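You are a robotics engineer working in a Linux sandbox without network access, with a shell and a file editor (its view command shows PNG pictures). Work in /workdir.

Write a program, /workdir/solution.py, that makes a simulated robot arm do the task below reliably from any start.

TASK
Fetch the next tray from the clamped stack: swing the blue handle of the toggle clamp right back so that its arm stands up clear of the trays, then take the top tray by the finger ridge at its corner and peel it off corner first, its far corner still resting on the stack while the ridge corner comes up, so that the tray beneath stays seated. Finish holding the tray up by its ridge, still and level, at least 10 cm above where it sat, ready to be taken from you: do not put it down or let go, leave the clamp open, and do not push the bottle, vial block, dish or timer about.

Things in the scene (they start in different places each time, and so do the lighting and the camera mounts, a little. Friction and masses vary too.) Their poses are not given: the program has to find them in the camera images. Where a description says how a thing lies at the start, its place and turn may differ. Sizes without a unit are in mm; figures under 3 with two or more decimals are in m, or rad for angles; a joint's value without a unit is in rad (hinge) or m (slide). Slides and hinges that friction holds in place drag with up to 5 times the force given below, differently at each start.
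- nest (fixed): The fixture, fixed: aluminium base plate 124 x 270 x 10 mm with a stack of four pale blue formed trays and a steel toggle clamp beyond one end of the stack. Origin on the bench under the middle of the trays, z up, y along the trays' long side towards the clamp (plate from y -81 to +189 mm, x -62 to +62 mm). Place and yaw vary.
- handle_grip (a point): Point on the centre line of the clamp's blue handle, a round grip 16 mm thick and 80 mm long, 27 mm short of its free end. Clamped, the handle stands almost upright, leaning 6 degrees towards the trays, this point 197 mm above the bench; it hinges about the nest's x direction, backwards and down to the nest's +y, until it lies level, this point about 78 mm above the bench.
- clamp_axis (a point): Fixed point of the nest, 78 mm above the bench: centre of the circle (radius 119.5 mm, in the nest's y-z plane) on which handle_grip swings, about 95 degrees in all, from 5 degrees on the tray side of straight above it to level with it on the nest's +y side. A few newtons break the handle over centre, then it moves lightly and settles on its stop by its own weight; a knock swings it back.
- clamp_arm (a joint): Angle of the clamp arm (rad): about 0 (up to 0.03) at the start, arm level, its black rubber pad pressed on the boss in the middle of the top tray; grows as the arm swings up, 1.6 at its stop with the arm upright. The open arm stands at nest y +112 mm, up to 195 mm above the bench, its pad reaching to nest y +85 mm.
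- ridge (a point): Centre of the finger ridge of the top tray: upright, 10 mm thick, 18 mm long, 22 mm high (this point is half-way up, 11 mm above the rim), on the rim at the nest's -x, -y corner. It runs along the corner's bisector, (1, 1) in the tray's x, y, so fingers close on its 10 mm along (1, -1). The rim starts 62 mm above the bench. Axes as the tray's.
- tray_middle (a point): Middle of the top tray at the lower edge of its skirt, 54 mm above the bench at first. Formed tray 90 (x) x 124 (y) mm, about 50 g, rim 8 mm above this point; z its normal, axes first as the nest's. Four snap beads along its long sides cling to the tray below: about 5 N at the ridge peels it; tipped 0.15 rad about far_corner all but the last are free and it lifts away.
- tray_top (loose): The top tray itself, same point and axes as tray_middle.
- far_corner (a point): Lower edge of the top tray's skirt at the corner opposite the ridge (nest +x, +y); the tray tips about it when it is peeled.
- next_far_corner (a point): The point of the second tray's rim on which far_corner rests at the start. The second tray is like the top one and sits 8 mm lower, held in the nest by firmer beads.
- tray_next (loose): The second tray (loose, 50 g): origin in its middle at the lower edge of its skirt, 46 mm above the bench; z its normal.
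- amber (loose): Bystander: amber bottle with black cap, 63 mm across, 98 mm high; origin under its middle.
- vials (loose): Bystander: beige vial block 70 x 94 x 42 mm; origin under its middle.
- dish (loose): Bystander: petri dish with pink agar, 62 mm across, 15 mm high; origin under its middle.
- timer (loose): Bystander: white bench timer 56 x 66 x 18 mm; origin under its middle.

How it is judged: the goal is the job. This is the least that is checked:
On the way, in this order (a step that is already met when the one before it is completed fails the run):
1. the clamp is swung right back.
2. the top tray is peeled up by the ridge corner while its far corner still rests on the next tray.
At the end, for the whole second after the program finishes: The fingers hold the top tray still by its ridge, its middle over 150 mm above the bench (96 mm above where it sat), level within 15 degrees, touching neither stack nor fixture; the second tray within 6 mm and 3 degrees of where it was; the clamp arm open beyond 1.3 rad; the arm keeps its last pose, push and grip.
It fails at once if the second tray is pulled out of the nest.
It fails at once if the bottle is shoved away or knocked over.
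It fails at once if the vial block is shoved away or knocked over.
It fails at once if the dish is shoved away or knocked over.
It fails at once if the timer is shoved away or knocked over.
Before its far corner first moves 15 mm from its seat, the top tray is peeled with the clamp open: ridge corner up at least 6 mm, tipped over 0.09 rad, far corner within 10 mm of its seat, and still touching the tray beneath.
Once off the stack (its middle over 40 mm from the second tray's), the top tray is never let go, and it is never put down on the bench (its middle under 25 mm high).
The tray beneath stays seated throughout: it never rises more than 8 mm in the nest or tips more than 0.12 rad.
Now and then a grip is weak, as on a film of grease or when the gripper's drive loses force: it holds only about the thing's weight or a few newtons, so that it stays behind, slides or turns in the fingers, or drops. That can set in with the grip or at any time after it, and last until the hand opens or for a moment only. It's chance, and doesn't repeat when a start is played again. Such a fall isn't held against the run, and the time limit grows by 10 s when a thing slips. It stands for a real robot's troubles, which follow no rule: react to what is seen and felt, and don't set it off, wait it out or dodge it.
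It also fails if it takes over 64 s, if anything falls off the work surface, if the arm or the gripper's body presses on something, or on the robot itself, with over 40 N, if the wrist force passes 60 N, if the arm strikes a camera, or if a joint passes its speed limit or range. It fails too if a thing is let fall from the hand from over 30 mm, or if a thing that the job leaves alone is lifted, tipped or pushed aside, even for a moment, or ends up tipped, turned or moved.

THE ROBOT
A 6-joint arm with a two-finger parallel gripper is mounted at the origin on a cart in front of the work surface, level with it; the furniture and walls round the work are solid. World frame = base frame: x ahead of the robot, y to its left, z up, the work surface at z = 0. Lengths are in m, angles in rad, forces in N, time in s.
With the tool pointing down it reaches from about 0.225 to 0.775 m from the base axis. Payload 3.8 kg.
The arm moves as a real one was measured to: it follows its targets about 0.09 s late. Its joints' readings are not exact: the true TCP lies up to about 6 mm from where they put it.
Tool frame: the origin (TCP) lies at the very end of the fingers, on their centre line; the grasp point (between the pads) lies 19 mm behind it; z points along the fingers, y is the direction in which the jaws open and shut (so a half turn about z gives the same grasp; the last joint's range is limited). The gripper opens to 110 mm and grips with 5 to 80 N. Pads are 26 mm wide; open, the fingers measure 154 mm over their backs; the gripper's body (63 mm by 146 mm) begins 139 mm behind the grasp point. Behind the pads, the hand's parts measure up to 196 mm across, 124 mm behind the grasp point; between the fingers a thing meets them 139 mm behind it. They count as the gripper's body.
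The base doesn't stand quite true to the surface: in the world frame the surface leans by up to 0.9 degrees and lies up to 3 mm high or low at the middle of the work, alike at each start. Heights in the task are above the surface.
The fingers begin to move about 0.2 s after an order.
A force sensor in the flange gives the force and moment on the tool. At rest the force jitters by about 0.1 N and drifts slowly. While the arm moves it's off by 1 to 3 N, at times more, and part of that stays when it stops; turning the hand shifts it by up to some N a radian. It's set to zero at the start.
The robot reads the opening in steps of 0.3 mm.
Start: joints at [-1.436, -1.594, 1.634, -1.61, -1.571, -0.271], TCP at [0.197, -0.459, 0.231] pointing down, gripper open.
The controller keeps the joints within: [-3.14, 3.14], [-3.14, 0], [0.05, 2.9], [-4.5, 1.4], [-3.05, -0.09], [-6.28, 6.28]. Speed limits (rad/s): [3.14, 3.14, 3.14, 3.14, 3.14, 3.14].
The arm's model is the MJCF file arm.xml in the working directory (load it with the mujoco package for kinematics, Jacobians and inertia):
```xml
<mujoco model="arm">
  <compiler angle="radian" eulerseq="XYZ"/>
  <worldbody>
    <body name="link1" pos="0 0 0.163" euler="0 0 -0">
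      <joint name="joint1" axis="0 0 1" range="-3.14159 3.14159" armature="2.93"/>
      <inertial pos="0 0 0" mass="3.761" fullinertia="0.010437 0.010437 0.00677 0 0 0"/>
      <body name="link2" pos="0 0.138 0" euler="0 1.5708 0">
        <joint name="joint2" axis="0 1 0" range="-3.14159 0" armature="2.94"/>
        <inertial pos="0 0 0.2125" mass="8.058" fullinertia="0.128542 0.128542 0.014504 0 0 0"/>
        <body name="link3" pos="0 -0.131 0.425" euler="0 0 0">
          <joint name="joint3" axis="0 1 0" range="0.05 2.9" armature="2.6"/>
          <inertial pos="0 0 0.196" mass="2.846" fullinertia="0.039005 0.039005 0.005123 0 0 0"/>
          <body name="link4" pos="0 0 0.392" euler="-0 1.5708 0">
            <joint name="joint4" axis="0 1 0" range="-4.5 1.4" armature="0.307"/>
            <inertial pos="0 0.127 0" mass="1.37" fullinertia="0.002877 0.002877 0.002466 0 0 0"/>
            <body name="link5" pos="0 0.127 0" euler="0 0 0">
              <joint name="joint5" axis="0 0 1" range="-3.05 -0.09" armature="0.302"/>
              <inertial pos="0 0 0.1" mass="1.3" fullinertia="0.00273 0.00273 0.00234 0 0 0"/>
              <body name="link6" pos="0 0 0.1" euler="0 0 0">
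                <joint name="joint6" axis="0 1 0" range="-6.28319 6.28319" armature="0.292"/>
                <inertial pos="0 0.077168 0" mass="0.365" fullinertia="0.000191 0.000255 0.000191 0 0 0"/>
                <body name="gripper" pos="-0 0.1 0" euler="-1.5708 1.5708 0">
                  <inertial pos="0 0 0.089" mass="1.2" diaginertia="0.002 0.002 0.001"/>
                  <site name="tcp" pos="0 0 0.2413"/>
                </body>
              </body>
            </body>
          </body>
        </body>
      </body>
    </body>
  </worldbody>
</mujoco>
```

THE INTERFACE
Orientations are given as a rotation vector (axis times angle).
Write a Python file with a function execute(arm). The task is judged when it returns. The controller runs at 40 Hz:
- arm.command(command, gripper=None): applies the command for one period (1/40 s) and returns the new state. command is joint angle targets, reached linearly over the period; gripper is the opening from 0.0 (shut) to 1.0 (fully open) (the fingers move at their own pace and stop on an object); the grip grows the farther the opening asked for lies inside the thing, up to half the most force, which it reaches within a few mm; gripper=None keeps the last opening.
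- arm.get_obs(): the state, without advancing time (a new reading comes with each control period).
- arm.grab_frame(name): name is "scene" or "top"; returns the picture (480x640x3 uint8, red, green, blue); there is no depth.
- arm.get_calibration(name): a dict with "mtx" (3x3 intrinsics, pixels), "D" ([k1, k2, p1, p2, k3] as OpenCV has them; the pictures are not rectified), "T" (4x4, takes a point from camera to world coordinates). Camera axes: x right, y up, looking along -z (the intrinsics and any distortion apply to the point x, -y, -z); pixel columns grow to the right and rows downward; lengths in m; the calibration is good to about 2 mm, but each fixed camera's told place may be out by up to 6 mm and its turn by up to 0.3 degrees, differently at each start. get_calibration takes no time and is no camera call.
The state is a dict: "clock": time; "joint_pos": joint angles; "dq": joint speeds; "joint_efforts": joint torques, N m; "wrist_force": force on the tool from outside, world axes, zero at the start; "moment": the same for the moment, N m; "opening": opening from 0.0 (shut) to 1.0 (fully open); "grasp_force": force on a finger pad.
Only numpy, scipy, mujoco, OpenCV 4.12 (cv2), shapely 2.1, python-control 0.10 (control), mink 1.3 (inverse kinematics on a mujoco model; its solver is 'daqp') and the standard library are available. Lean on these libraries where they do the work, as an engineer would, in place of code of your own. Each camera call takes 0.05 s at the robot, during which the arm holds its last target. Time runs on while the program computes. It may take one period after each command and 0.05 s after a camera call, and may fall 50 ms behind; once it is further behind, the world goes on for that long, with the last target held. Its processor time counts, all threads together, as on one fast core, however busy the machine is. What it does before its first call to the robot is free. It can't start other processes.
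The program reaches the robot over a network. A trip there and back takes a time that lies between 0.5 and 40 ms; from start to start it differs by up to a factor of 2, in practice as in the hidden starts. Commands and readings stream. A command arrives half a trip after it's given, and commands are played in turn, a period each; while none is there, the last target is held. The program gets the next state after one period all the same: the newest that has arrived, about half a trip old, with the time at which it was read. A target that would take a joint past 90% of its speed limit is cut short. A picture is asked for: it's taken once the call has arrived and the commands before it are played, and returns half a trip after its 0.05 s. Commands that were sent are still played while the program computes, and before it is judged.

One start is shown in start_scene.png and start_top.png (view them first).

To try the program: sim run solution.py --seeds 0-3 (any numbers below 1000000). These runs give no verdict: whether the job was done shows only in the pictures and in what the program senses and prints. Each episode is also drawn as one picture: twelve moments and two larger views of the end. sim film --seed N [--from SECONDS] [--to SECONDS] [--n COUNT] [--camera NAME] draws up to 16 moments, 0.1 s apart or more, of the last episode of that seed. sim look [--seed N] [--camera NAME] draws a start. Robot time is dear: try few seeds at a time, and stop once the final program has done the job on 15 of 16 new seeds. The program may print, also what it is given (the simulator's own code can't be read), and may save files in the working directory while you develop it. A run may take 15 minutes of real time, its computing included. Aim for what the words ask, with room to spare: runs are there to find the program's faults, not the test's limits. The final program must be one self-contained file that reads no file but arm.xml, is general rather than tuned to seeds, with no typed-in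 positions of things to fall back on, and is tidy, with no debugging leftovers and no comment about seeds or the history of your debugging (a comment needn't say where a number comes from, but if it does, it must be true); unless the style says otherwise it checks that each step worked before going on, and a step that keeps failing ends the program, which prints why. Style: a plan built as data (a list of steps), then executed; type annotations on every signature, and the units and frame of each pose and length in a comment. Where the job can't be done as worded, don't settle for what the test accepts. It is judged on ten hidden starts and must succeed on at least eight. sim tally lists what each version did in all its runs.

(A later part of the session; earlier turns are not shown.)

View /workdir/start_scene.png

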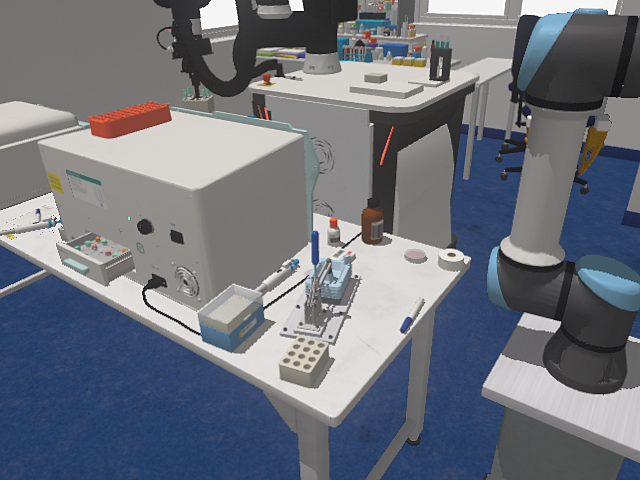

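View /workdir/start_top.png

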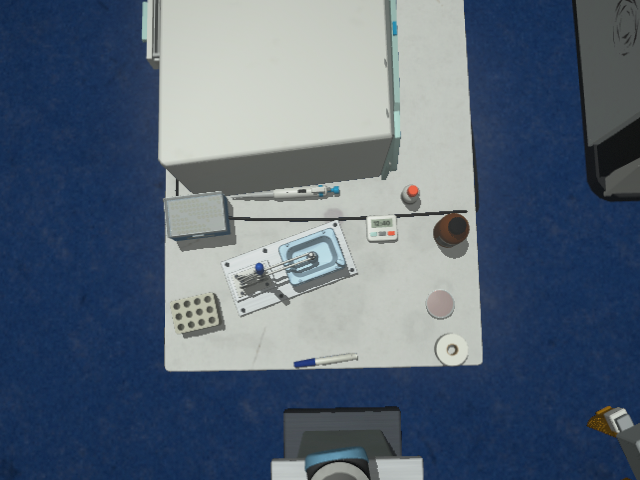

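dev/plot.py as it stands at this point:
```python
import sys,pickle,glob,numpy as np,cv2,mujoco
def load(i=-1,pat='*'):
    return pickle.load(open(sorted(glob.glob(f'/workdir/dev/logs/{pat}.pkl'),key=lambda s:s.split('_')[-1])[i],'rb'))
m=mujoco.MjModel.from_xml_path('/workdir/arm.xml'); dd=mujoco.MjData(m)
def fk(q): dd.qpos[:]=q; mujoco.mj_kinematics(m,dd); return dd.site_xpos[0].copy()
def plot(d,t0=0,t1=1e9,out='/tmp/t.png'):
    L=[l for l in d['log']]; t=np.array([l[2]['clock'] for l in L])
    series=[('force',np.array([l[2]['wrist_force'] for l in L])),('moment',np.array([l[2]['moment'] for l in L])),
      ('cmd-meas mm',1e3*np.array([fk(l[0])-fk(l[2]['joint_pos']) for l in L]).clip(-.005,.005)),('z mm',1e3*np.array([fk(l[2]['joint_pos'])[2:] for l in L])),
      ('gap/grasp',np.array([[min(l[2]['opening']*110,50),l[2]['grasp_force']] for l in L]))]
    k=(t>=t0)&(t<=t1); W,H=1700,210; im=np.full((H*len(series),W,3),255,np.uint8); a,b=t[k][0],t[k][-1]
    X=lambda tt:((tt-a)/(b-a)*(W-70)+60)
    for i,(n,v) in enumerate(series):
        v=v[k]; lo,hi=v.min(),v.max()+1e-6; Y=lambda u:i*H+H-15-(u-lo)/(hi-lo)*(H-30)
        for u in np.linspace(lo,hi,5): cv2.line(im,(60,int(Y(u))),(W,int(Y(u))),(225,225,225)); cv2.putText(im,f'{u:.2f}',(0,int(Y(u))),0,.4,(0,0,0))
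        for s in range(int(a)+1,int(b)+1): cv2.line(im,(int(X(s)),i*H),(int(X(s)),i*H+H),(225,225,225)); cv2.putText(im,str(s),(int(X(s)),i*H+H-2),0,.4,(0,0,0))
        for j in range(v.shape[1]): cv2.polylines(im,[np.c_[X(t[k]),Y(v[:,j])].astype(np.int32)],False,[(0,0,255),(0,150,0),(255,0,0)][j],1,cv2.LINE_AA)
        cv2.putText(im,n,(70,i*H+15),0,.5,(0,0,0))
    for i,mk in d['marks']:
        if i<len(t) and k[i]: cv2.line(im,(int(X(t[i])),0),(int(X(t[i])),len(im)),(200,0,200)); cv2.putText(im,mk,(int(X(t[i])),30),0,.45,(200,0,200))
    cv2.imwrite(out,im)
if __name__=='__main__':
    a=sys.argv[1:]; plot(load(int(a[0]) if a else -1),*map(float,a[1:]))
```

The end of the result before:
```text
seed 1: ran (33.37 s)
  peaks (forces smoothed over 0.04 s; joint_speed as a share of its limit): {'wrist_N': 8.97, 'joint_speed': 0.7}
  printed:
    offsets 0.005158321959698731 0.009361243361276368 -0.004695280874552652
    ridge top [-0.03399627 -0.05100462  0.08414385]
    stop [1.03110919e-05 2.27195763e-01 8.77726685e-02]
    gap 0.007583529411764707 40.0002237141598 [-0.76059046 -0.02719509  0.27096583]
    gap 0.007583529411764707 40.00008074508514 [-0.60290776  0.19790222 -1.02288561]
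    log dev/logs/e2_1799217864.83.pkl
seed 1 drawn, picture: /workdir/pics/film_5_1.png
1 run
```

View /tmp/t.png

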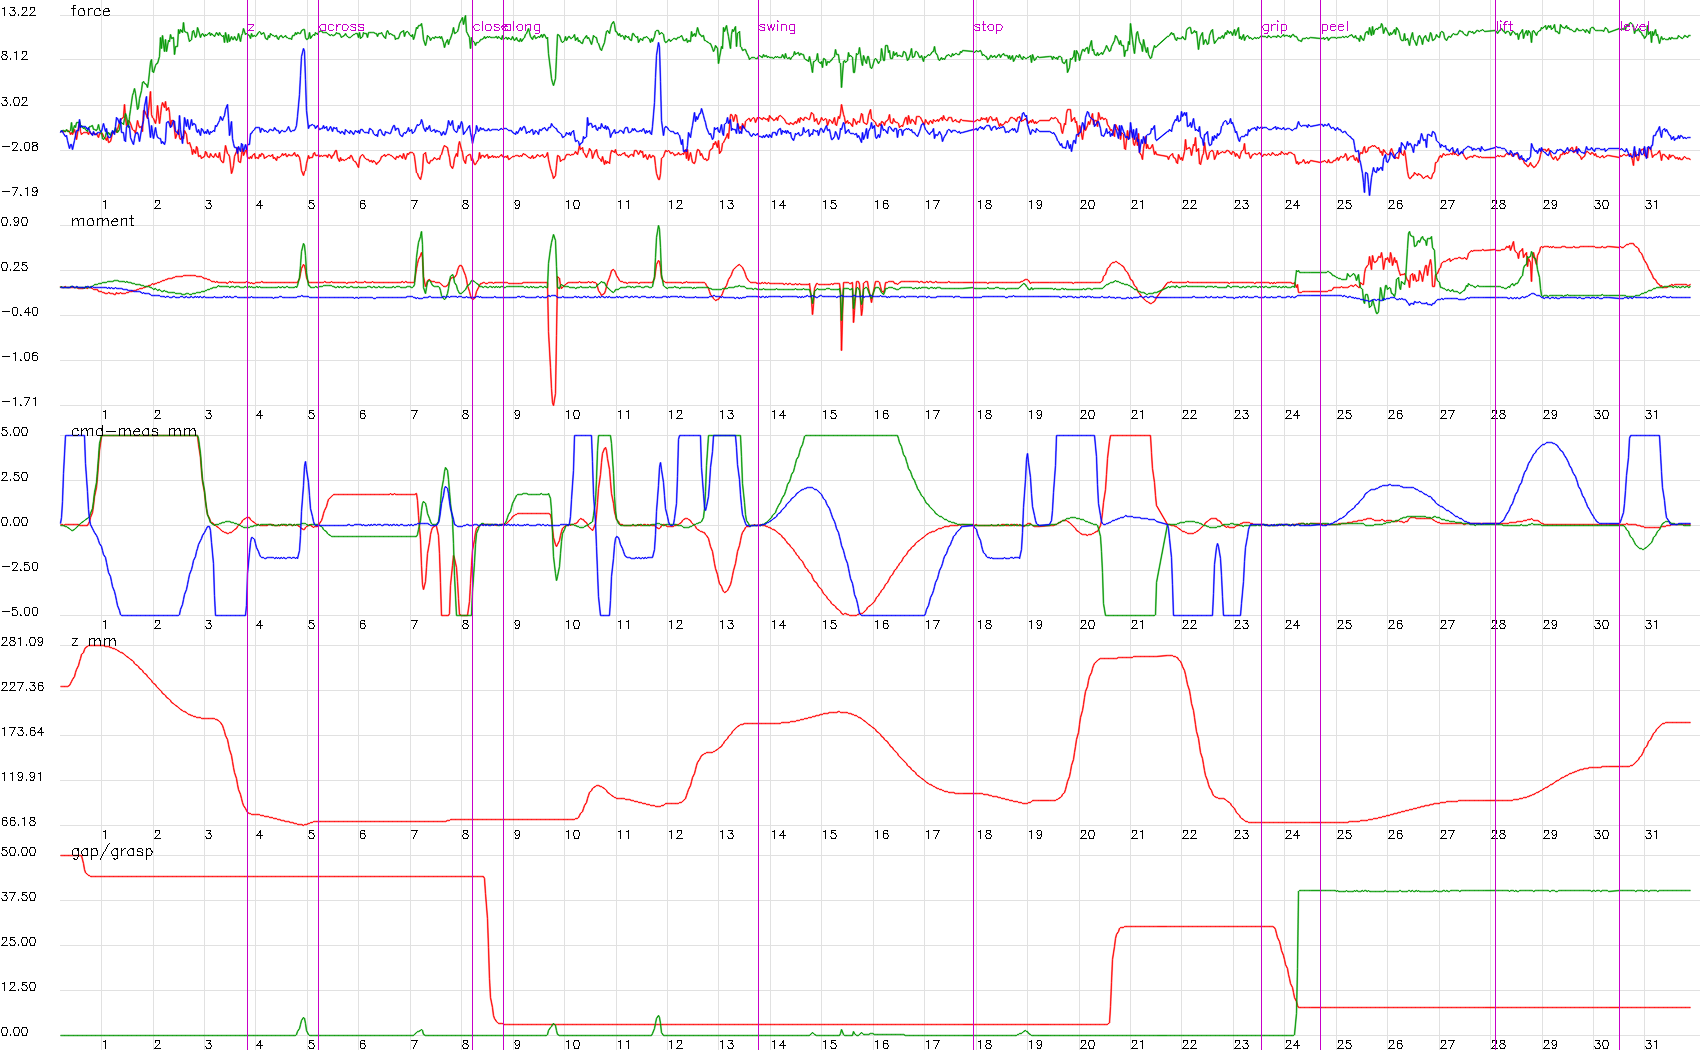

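```bash
cd /workdir && cat > dev/frames.py <<'E'
import sys; sys.path.insert(0,'/workdir/dev')
from plot import *
d=load(int(sys.argv[1]) if len(sys.argv)>1 else -1)
cam=sys.argv[2] if len(sys.argv)>2 else 'scene'
box=(slice(170,350),slice(260,420)) if cam=='scene' else (slice(170,350),slice(230,420))
ims=[]
for n,i,f in d['frames']:
    if n==cam:
        im=cv2.resize(f[box][...,::-1],None,fx=2.8,fy=2.8,interpolation=cv2.INTER_CUBIC)
        cv2.putText(im,f"{d['log'][i-1][2]['clock'] if i else 0:.1f}",(5,20),0,.6,(0,255,255),2); ims.append(im)
ims=ims[-12:]
while len(ims)%4: ims.append(0*ims[0])
cv2.imwrite('/tmp/u.png',np.vstack([np.hstack(ims[i:i+4]) for i in range(0,len(ims),4)]))
E
python dev/frames.py; python dev/plot.py -1 23 33
```

View /tmp/u.png

View /tmp/t.png

View /workdir/pics/film_5_1.png

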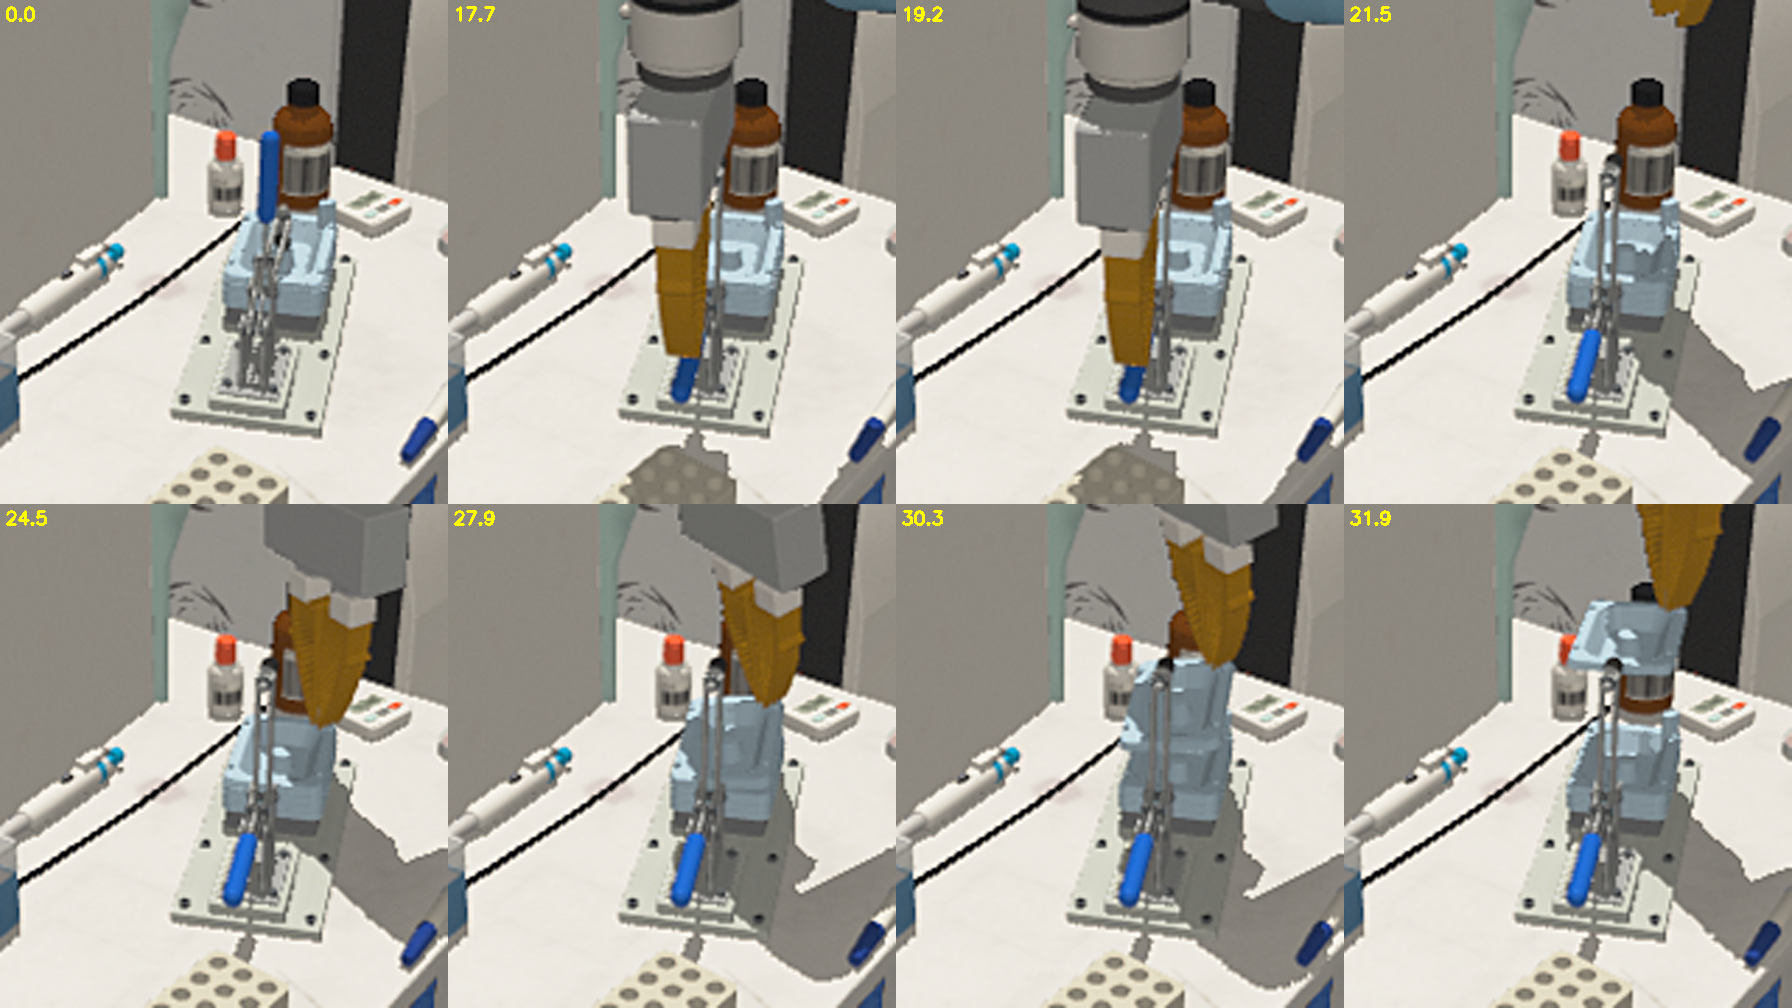

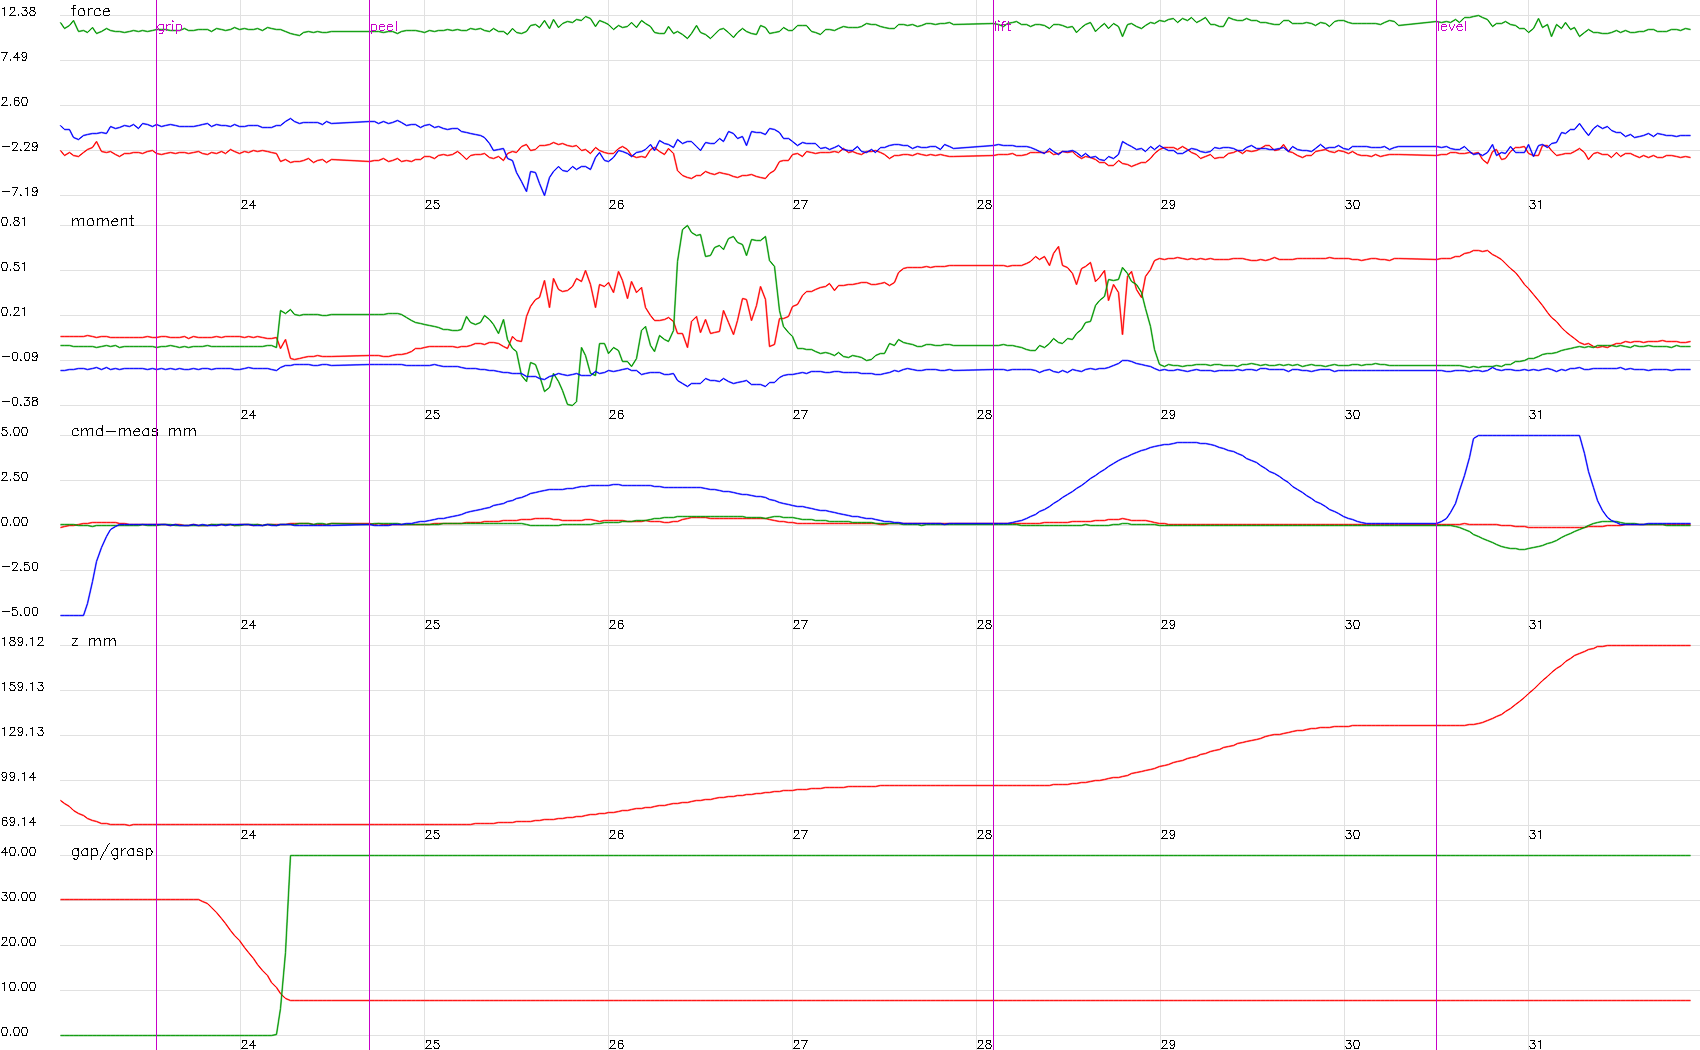

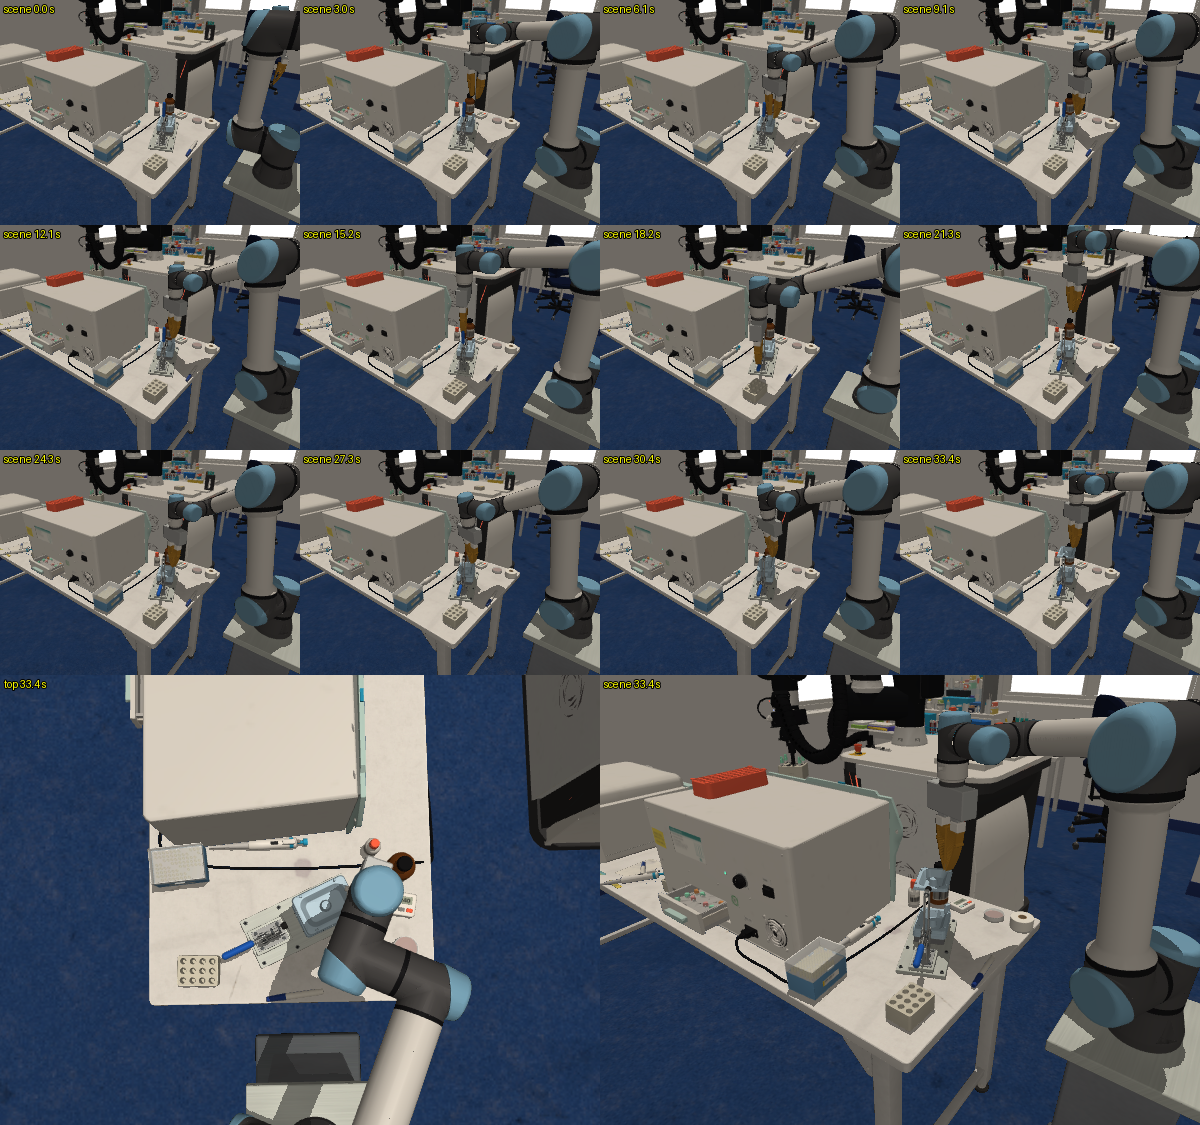

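```bash
cd /workdir && for s in 6 8 11 14; do sim look --seed $s --camera scene; done; python - <<'E'
import sys; sys.path.insert(0,'dev')
from plot import *
d=load()
S=[f for n,i,f in d['frames'] if n=='scene']; T=[f for n,i,f in d['frames'] if n=='top']
z=lambda f,b:cv2.resize(f[b][...,::-1],None,fx=8,fy=8,interpolation=cv2.INTER_CUBIC)
cv2.imwrite('/tmp/u.png',np.hstack([z(S[3],np.s_[190:300,325:400]),z(S[-1],np.s_[190:300,325:400]),z(T[3],np.s_[200:310,300:385])]))
import glob
def feat(im):
    f=cv2.GaussianBlur(im.astype(np.float32),(0,0),.6)+8
    return np.log(f[...,0]/f[...,2])
L=[cv2.imread(f'pics/look_{i}.png') for i in (6,8,11,14)]
fs=sorted(glob.glob('pics/look_*.png'),key=lambda s:int(s.split('_')[1][:-4]))[-4:]
Sx=[cv2.imread(f) for f in fs]
rows=[]
for ims,b in ((L,np.s_[200:360,240:460]),(Sx,np.s_[190:350,250:470])):
    rows.append(np.hstack([i[b] for i in ims])); rows.append(np.hstack([cv2.applyColorMap(np.clip(feat(i)[b]*400+80,0,255).astype(np.uint8),cv2.COLORMAP_JET) for i in ims]))
cv2.imwrite('/tmp/t.png',cv2.resize(np.vstack(rows),None,fx=2,fy=2))
E
```

View /tmp/u.png

View /tmp/t.png

```text
picture: /workdir/pics/look_15.png
picture: /workdir/pics/look_16.png
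picture: /workdir/pics/look_17.png
picture: /workdir/pics/look_18.png
```

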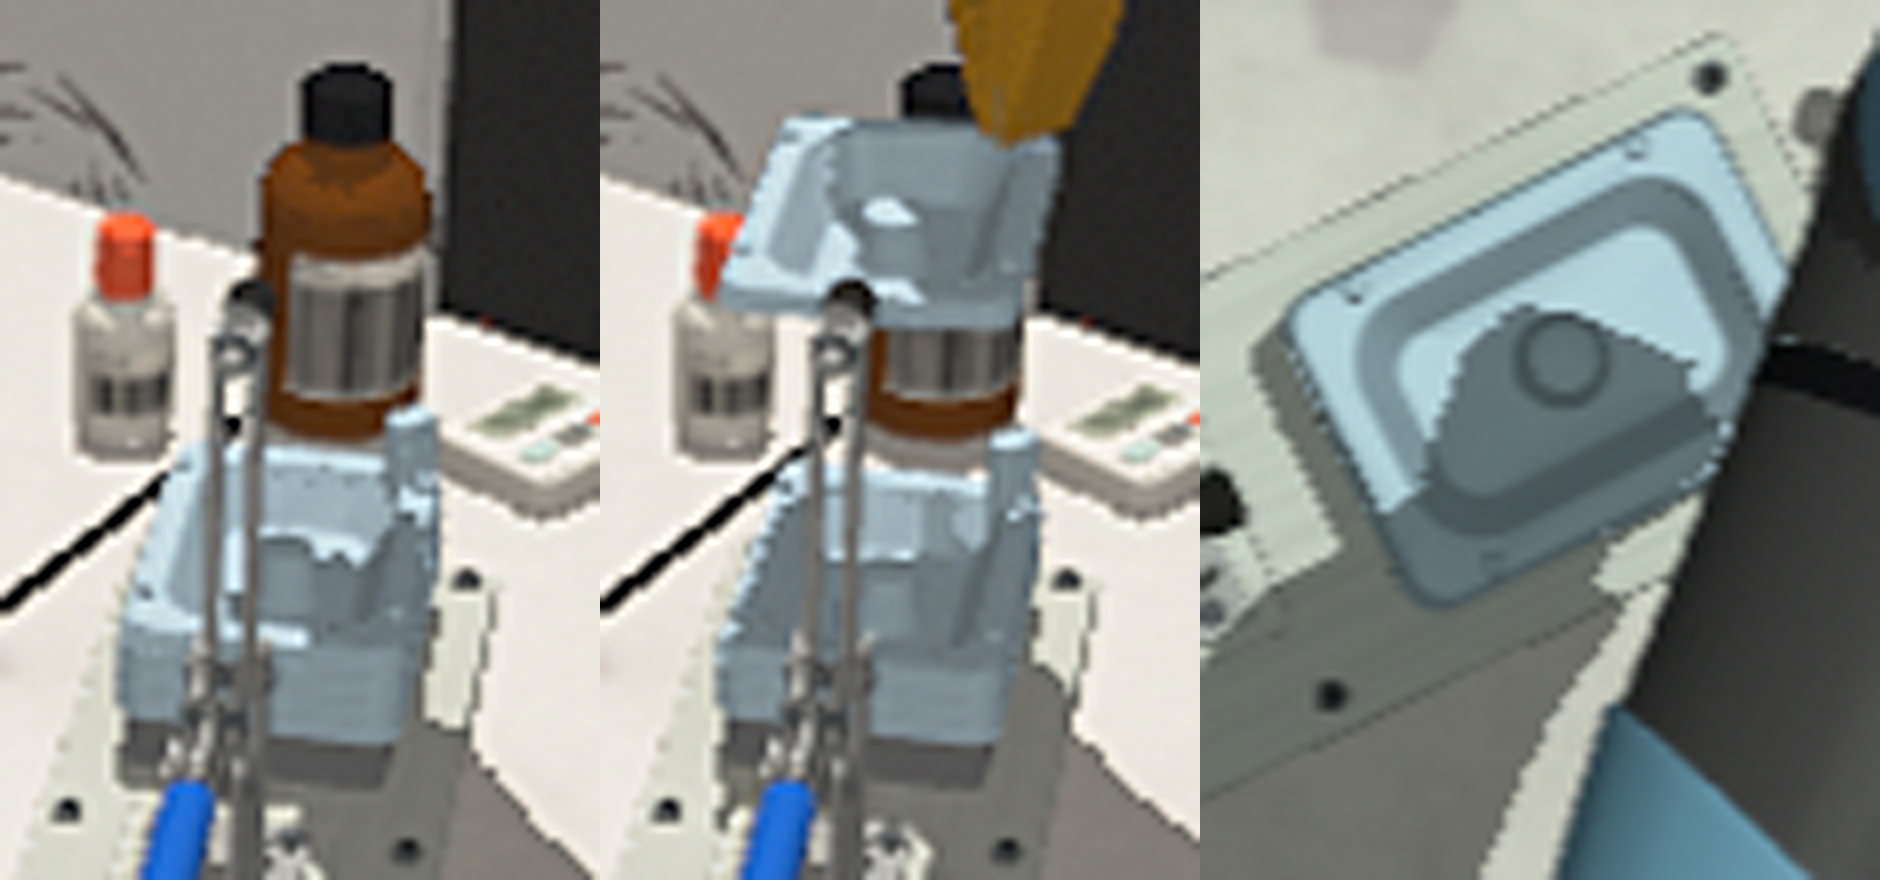

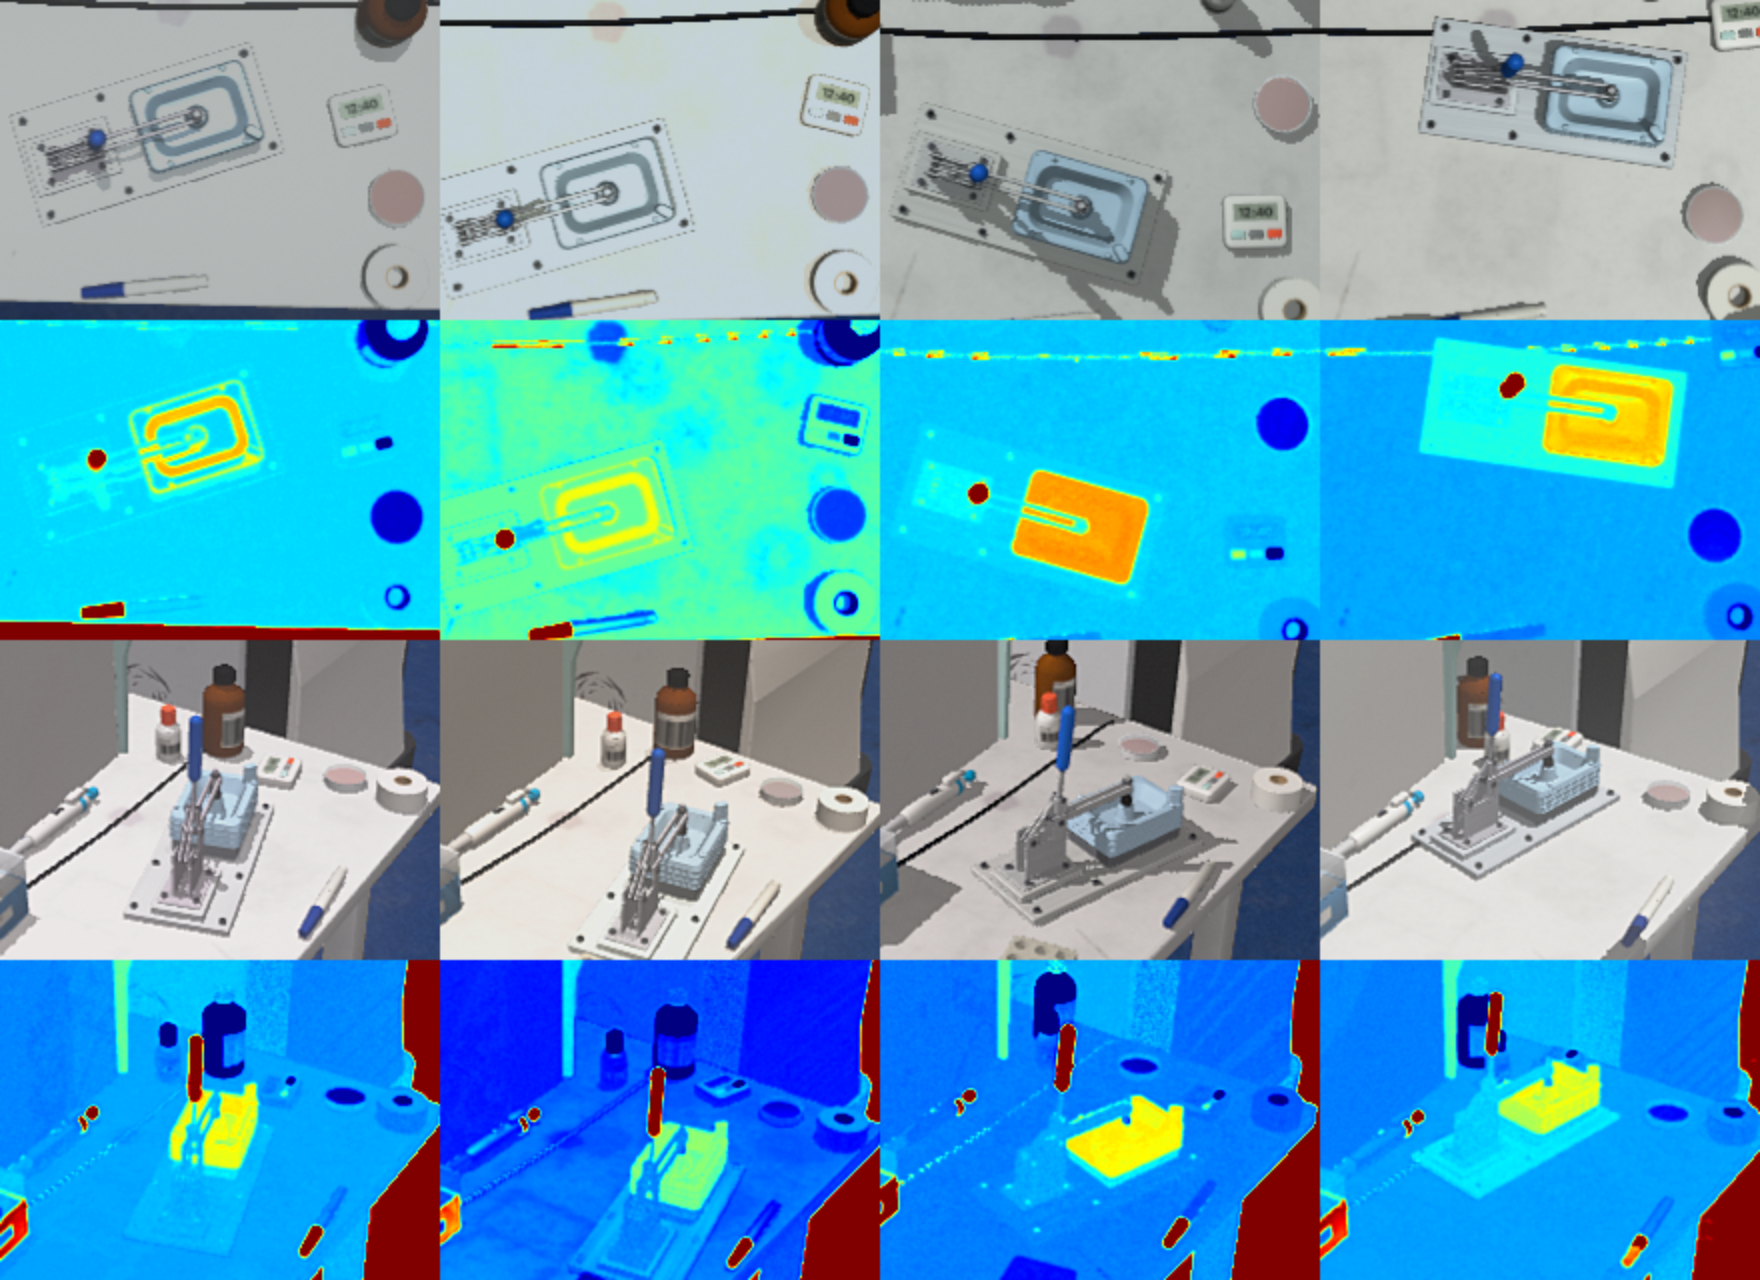

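```bash
cd /workdir && cp solution.py dev/v0.py && cat > dev/vis.py <<'E'
import sys,time; sys.path[:0]=['/workdir','/workdir/dev']
from v0 import *
from scipy.optimize import minimize
from dataclasses import replace
def outline(hx,hy,r,z):
    a=np.radians(np.arange(0,360,90)[:,None]+[0,30,60,90])
    c=np.array([[1,1],[-1,1],[-1,-1],[1,-1]])*[hx-r,hy-r]
    return np.stack([c[:,:1]+r*np.cos(a),c[:,1:]+r*np.sin(a),0*a+z],-1).reshape(-1,3)
box=np.array([[i,j,k] for i in(-1,1) for j in(-1,1) for k in(-1,1)])*RIDGE_HALF@np.array([ALONG,ACROSS,Z])+RIDGE
RIM=outline(.044,.061,.009,.008); MOUTH=outline(.033,.050,.017,.008); FLOOR=outline(.024,.041,.010,-.015)
PARTS=[np.vstack([outline(.045,.062,.010,0),RIM]),np.vstack([MOUTH,FLOOR]),box]
def aligned(cam,img,nest):
    cam=replace(cam,pose=nest.inverse()@cam.pose)
    dots=dark_dots(img); pred=cam.project(SCREWS); tree=cKDTree(dots)
    sh=(dots[None]-pred[:,None]).reshape(-1,2); sh=sh[np.linalg.norm(sh,axis=1)<14]
    miss,near=tree.query(pred[None]+sh[:,None]); b=np.argmin(np.minimum(miss,2).sum(1)); ok=miss[b]<2
    s=(dots[near[b,ok]]-pred[ok]).mean(0); print('shift',s,miss[b].round(1))
    m=cam.matrix.copy(); m[:2,2]+=s
    return replace(cam,matrix=m)
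def draw(img,cam,pose,col=(255,0,0),k=8):
    for P in (RIM,MOUTH,FLOOR,PARTS[0][:16]): cv2.polylines(img,[((cam.project(pose.point(P))+.5)*k).astype(np.int32)],True,col,1,cv2.LINE_AA)
    cv2.polylines(img,[cv2.convexHull(((cam.project(pose.point(box))+.5)*k).astype(np.int32))],True,col,1,cv2.LINE_AA)
if __name__=='__main__':
    from plot import *
    d=load()
    class A:
        def get_calibration(s,n): return d['cal'][n]
        def get_obs(s): return d['log'][0][2]
    S=[(i,f) for n,i,f in d['frames'] if n=='scene']; T=[(i,f) for n,i,f in d['frames'] if n=='top']
    top=Camera.told(A(),'top'); nest=find_nest(top,T[0][1]); sc=aligned(Camera.told(A(),'scene'),S[0][1],nest); top=aligned(top,T[0][1],nest)
    felt=Pose(*d['marks'][-1][1]); r=Robot(A())
    hand=lambda i: felt.inverse()@r.forward(d['log'][i-1][2]['joint_pos'])
    grip=hand(S[4][0]).inverse()@Pose(TRAY_SEAT,np.eye(3))
    out=[]
    for k in (3,5,6,7):
        im=cv2.resize(S[k][1],None,fx=8,fy=8,interpolation=cv2.INTER_CUBIC)
        draw(im,sc,hand(S[k][0])@grip if k>3 else Pose(TRAY_SEAT,np.eye(3))); out.append(im[195*8:295*8,330*8:390*8,::-1])
    o2=[]
    for k in (3,5,6,7):
        im=cv2.resize(T[k][1],None,fx=8,fy=8,interpolation=cv2.INTER_CUBIC)
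        draw(im,top,hand(S[k][0])@grip if k>3 else Pose(TRAY_SEAT,np.eye(3))); o2.append(im[200*8:275*8,308*8:368*8,::-1])
    cv2.imwrite('/tmp/u.png',np.vstack([np.hstack(out),np.hstack(o2)]))
E
python dev/vis.py
```

View /tmp/u.png

```text
shift [-1.11343955 -1.84174252] [1.3 6.  0.6 0.  0.6 0.5]
shift [-2.34697743e-04  2.23215711e-05] [0.1 0.1 0.2 0.1 0.  0. ]
```

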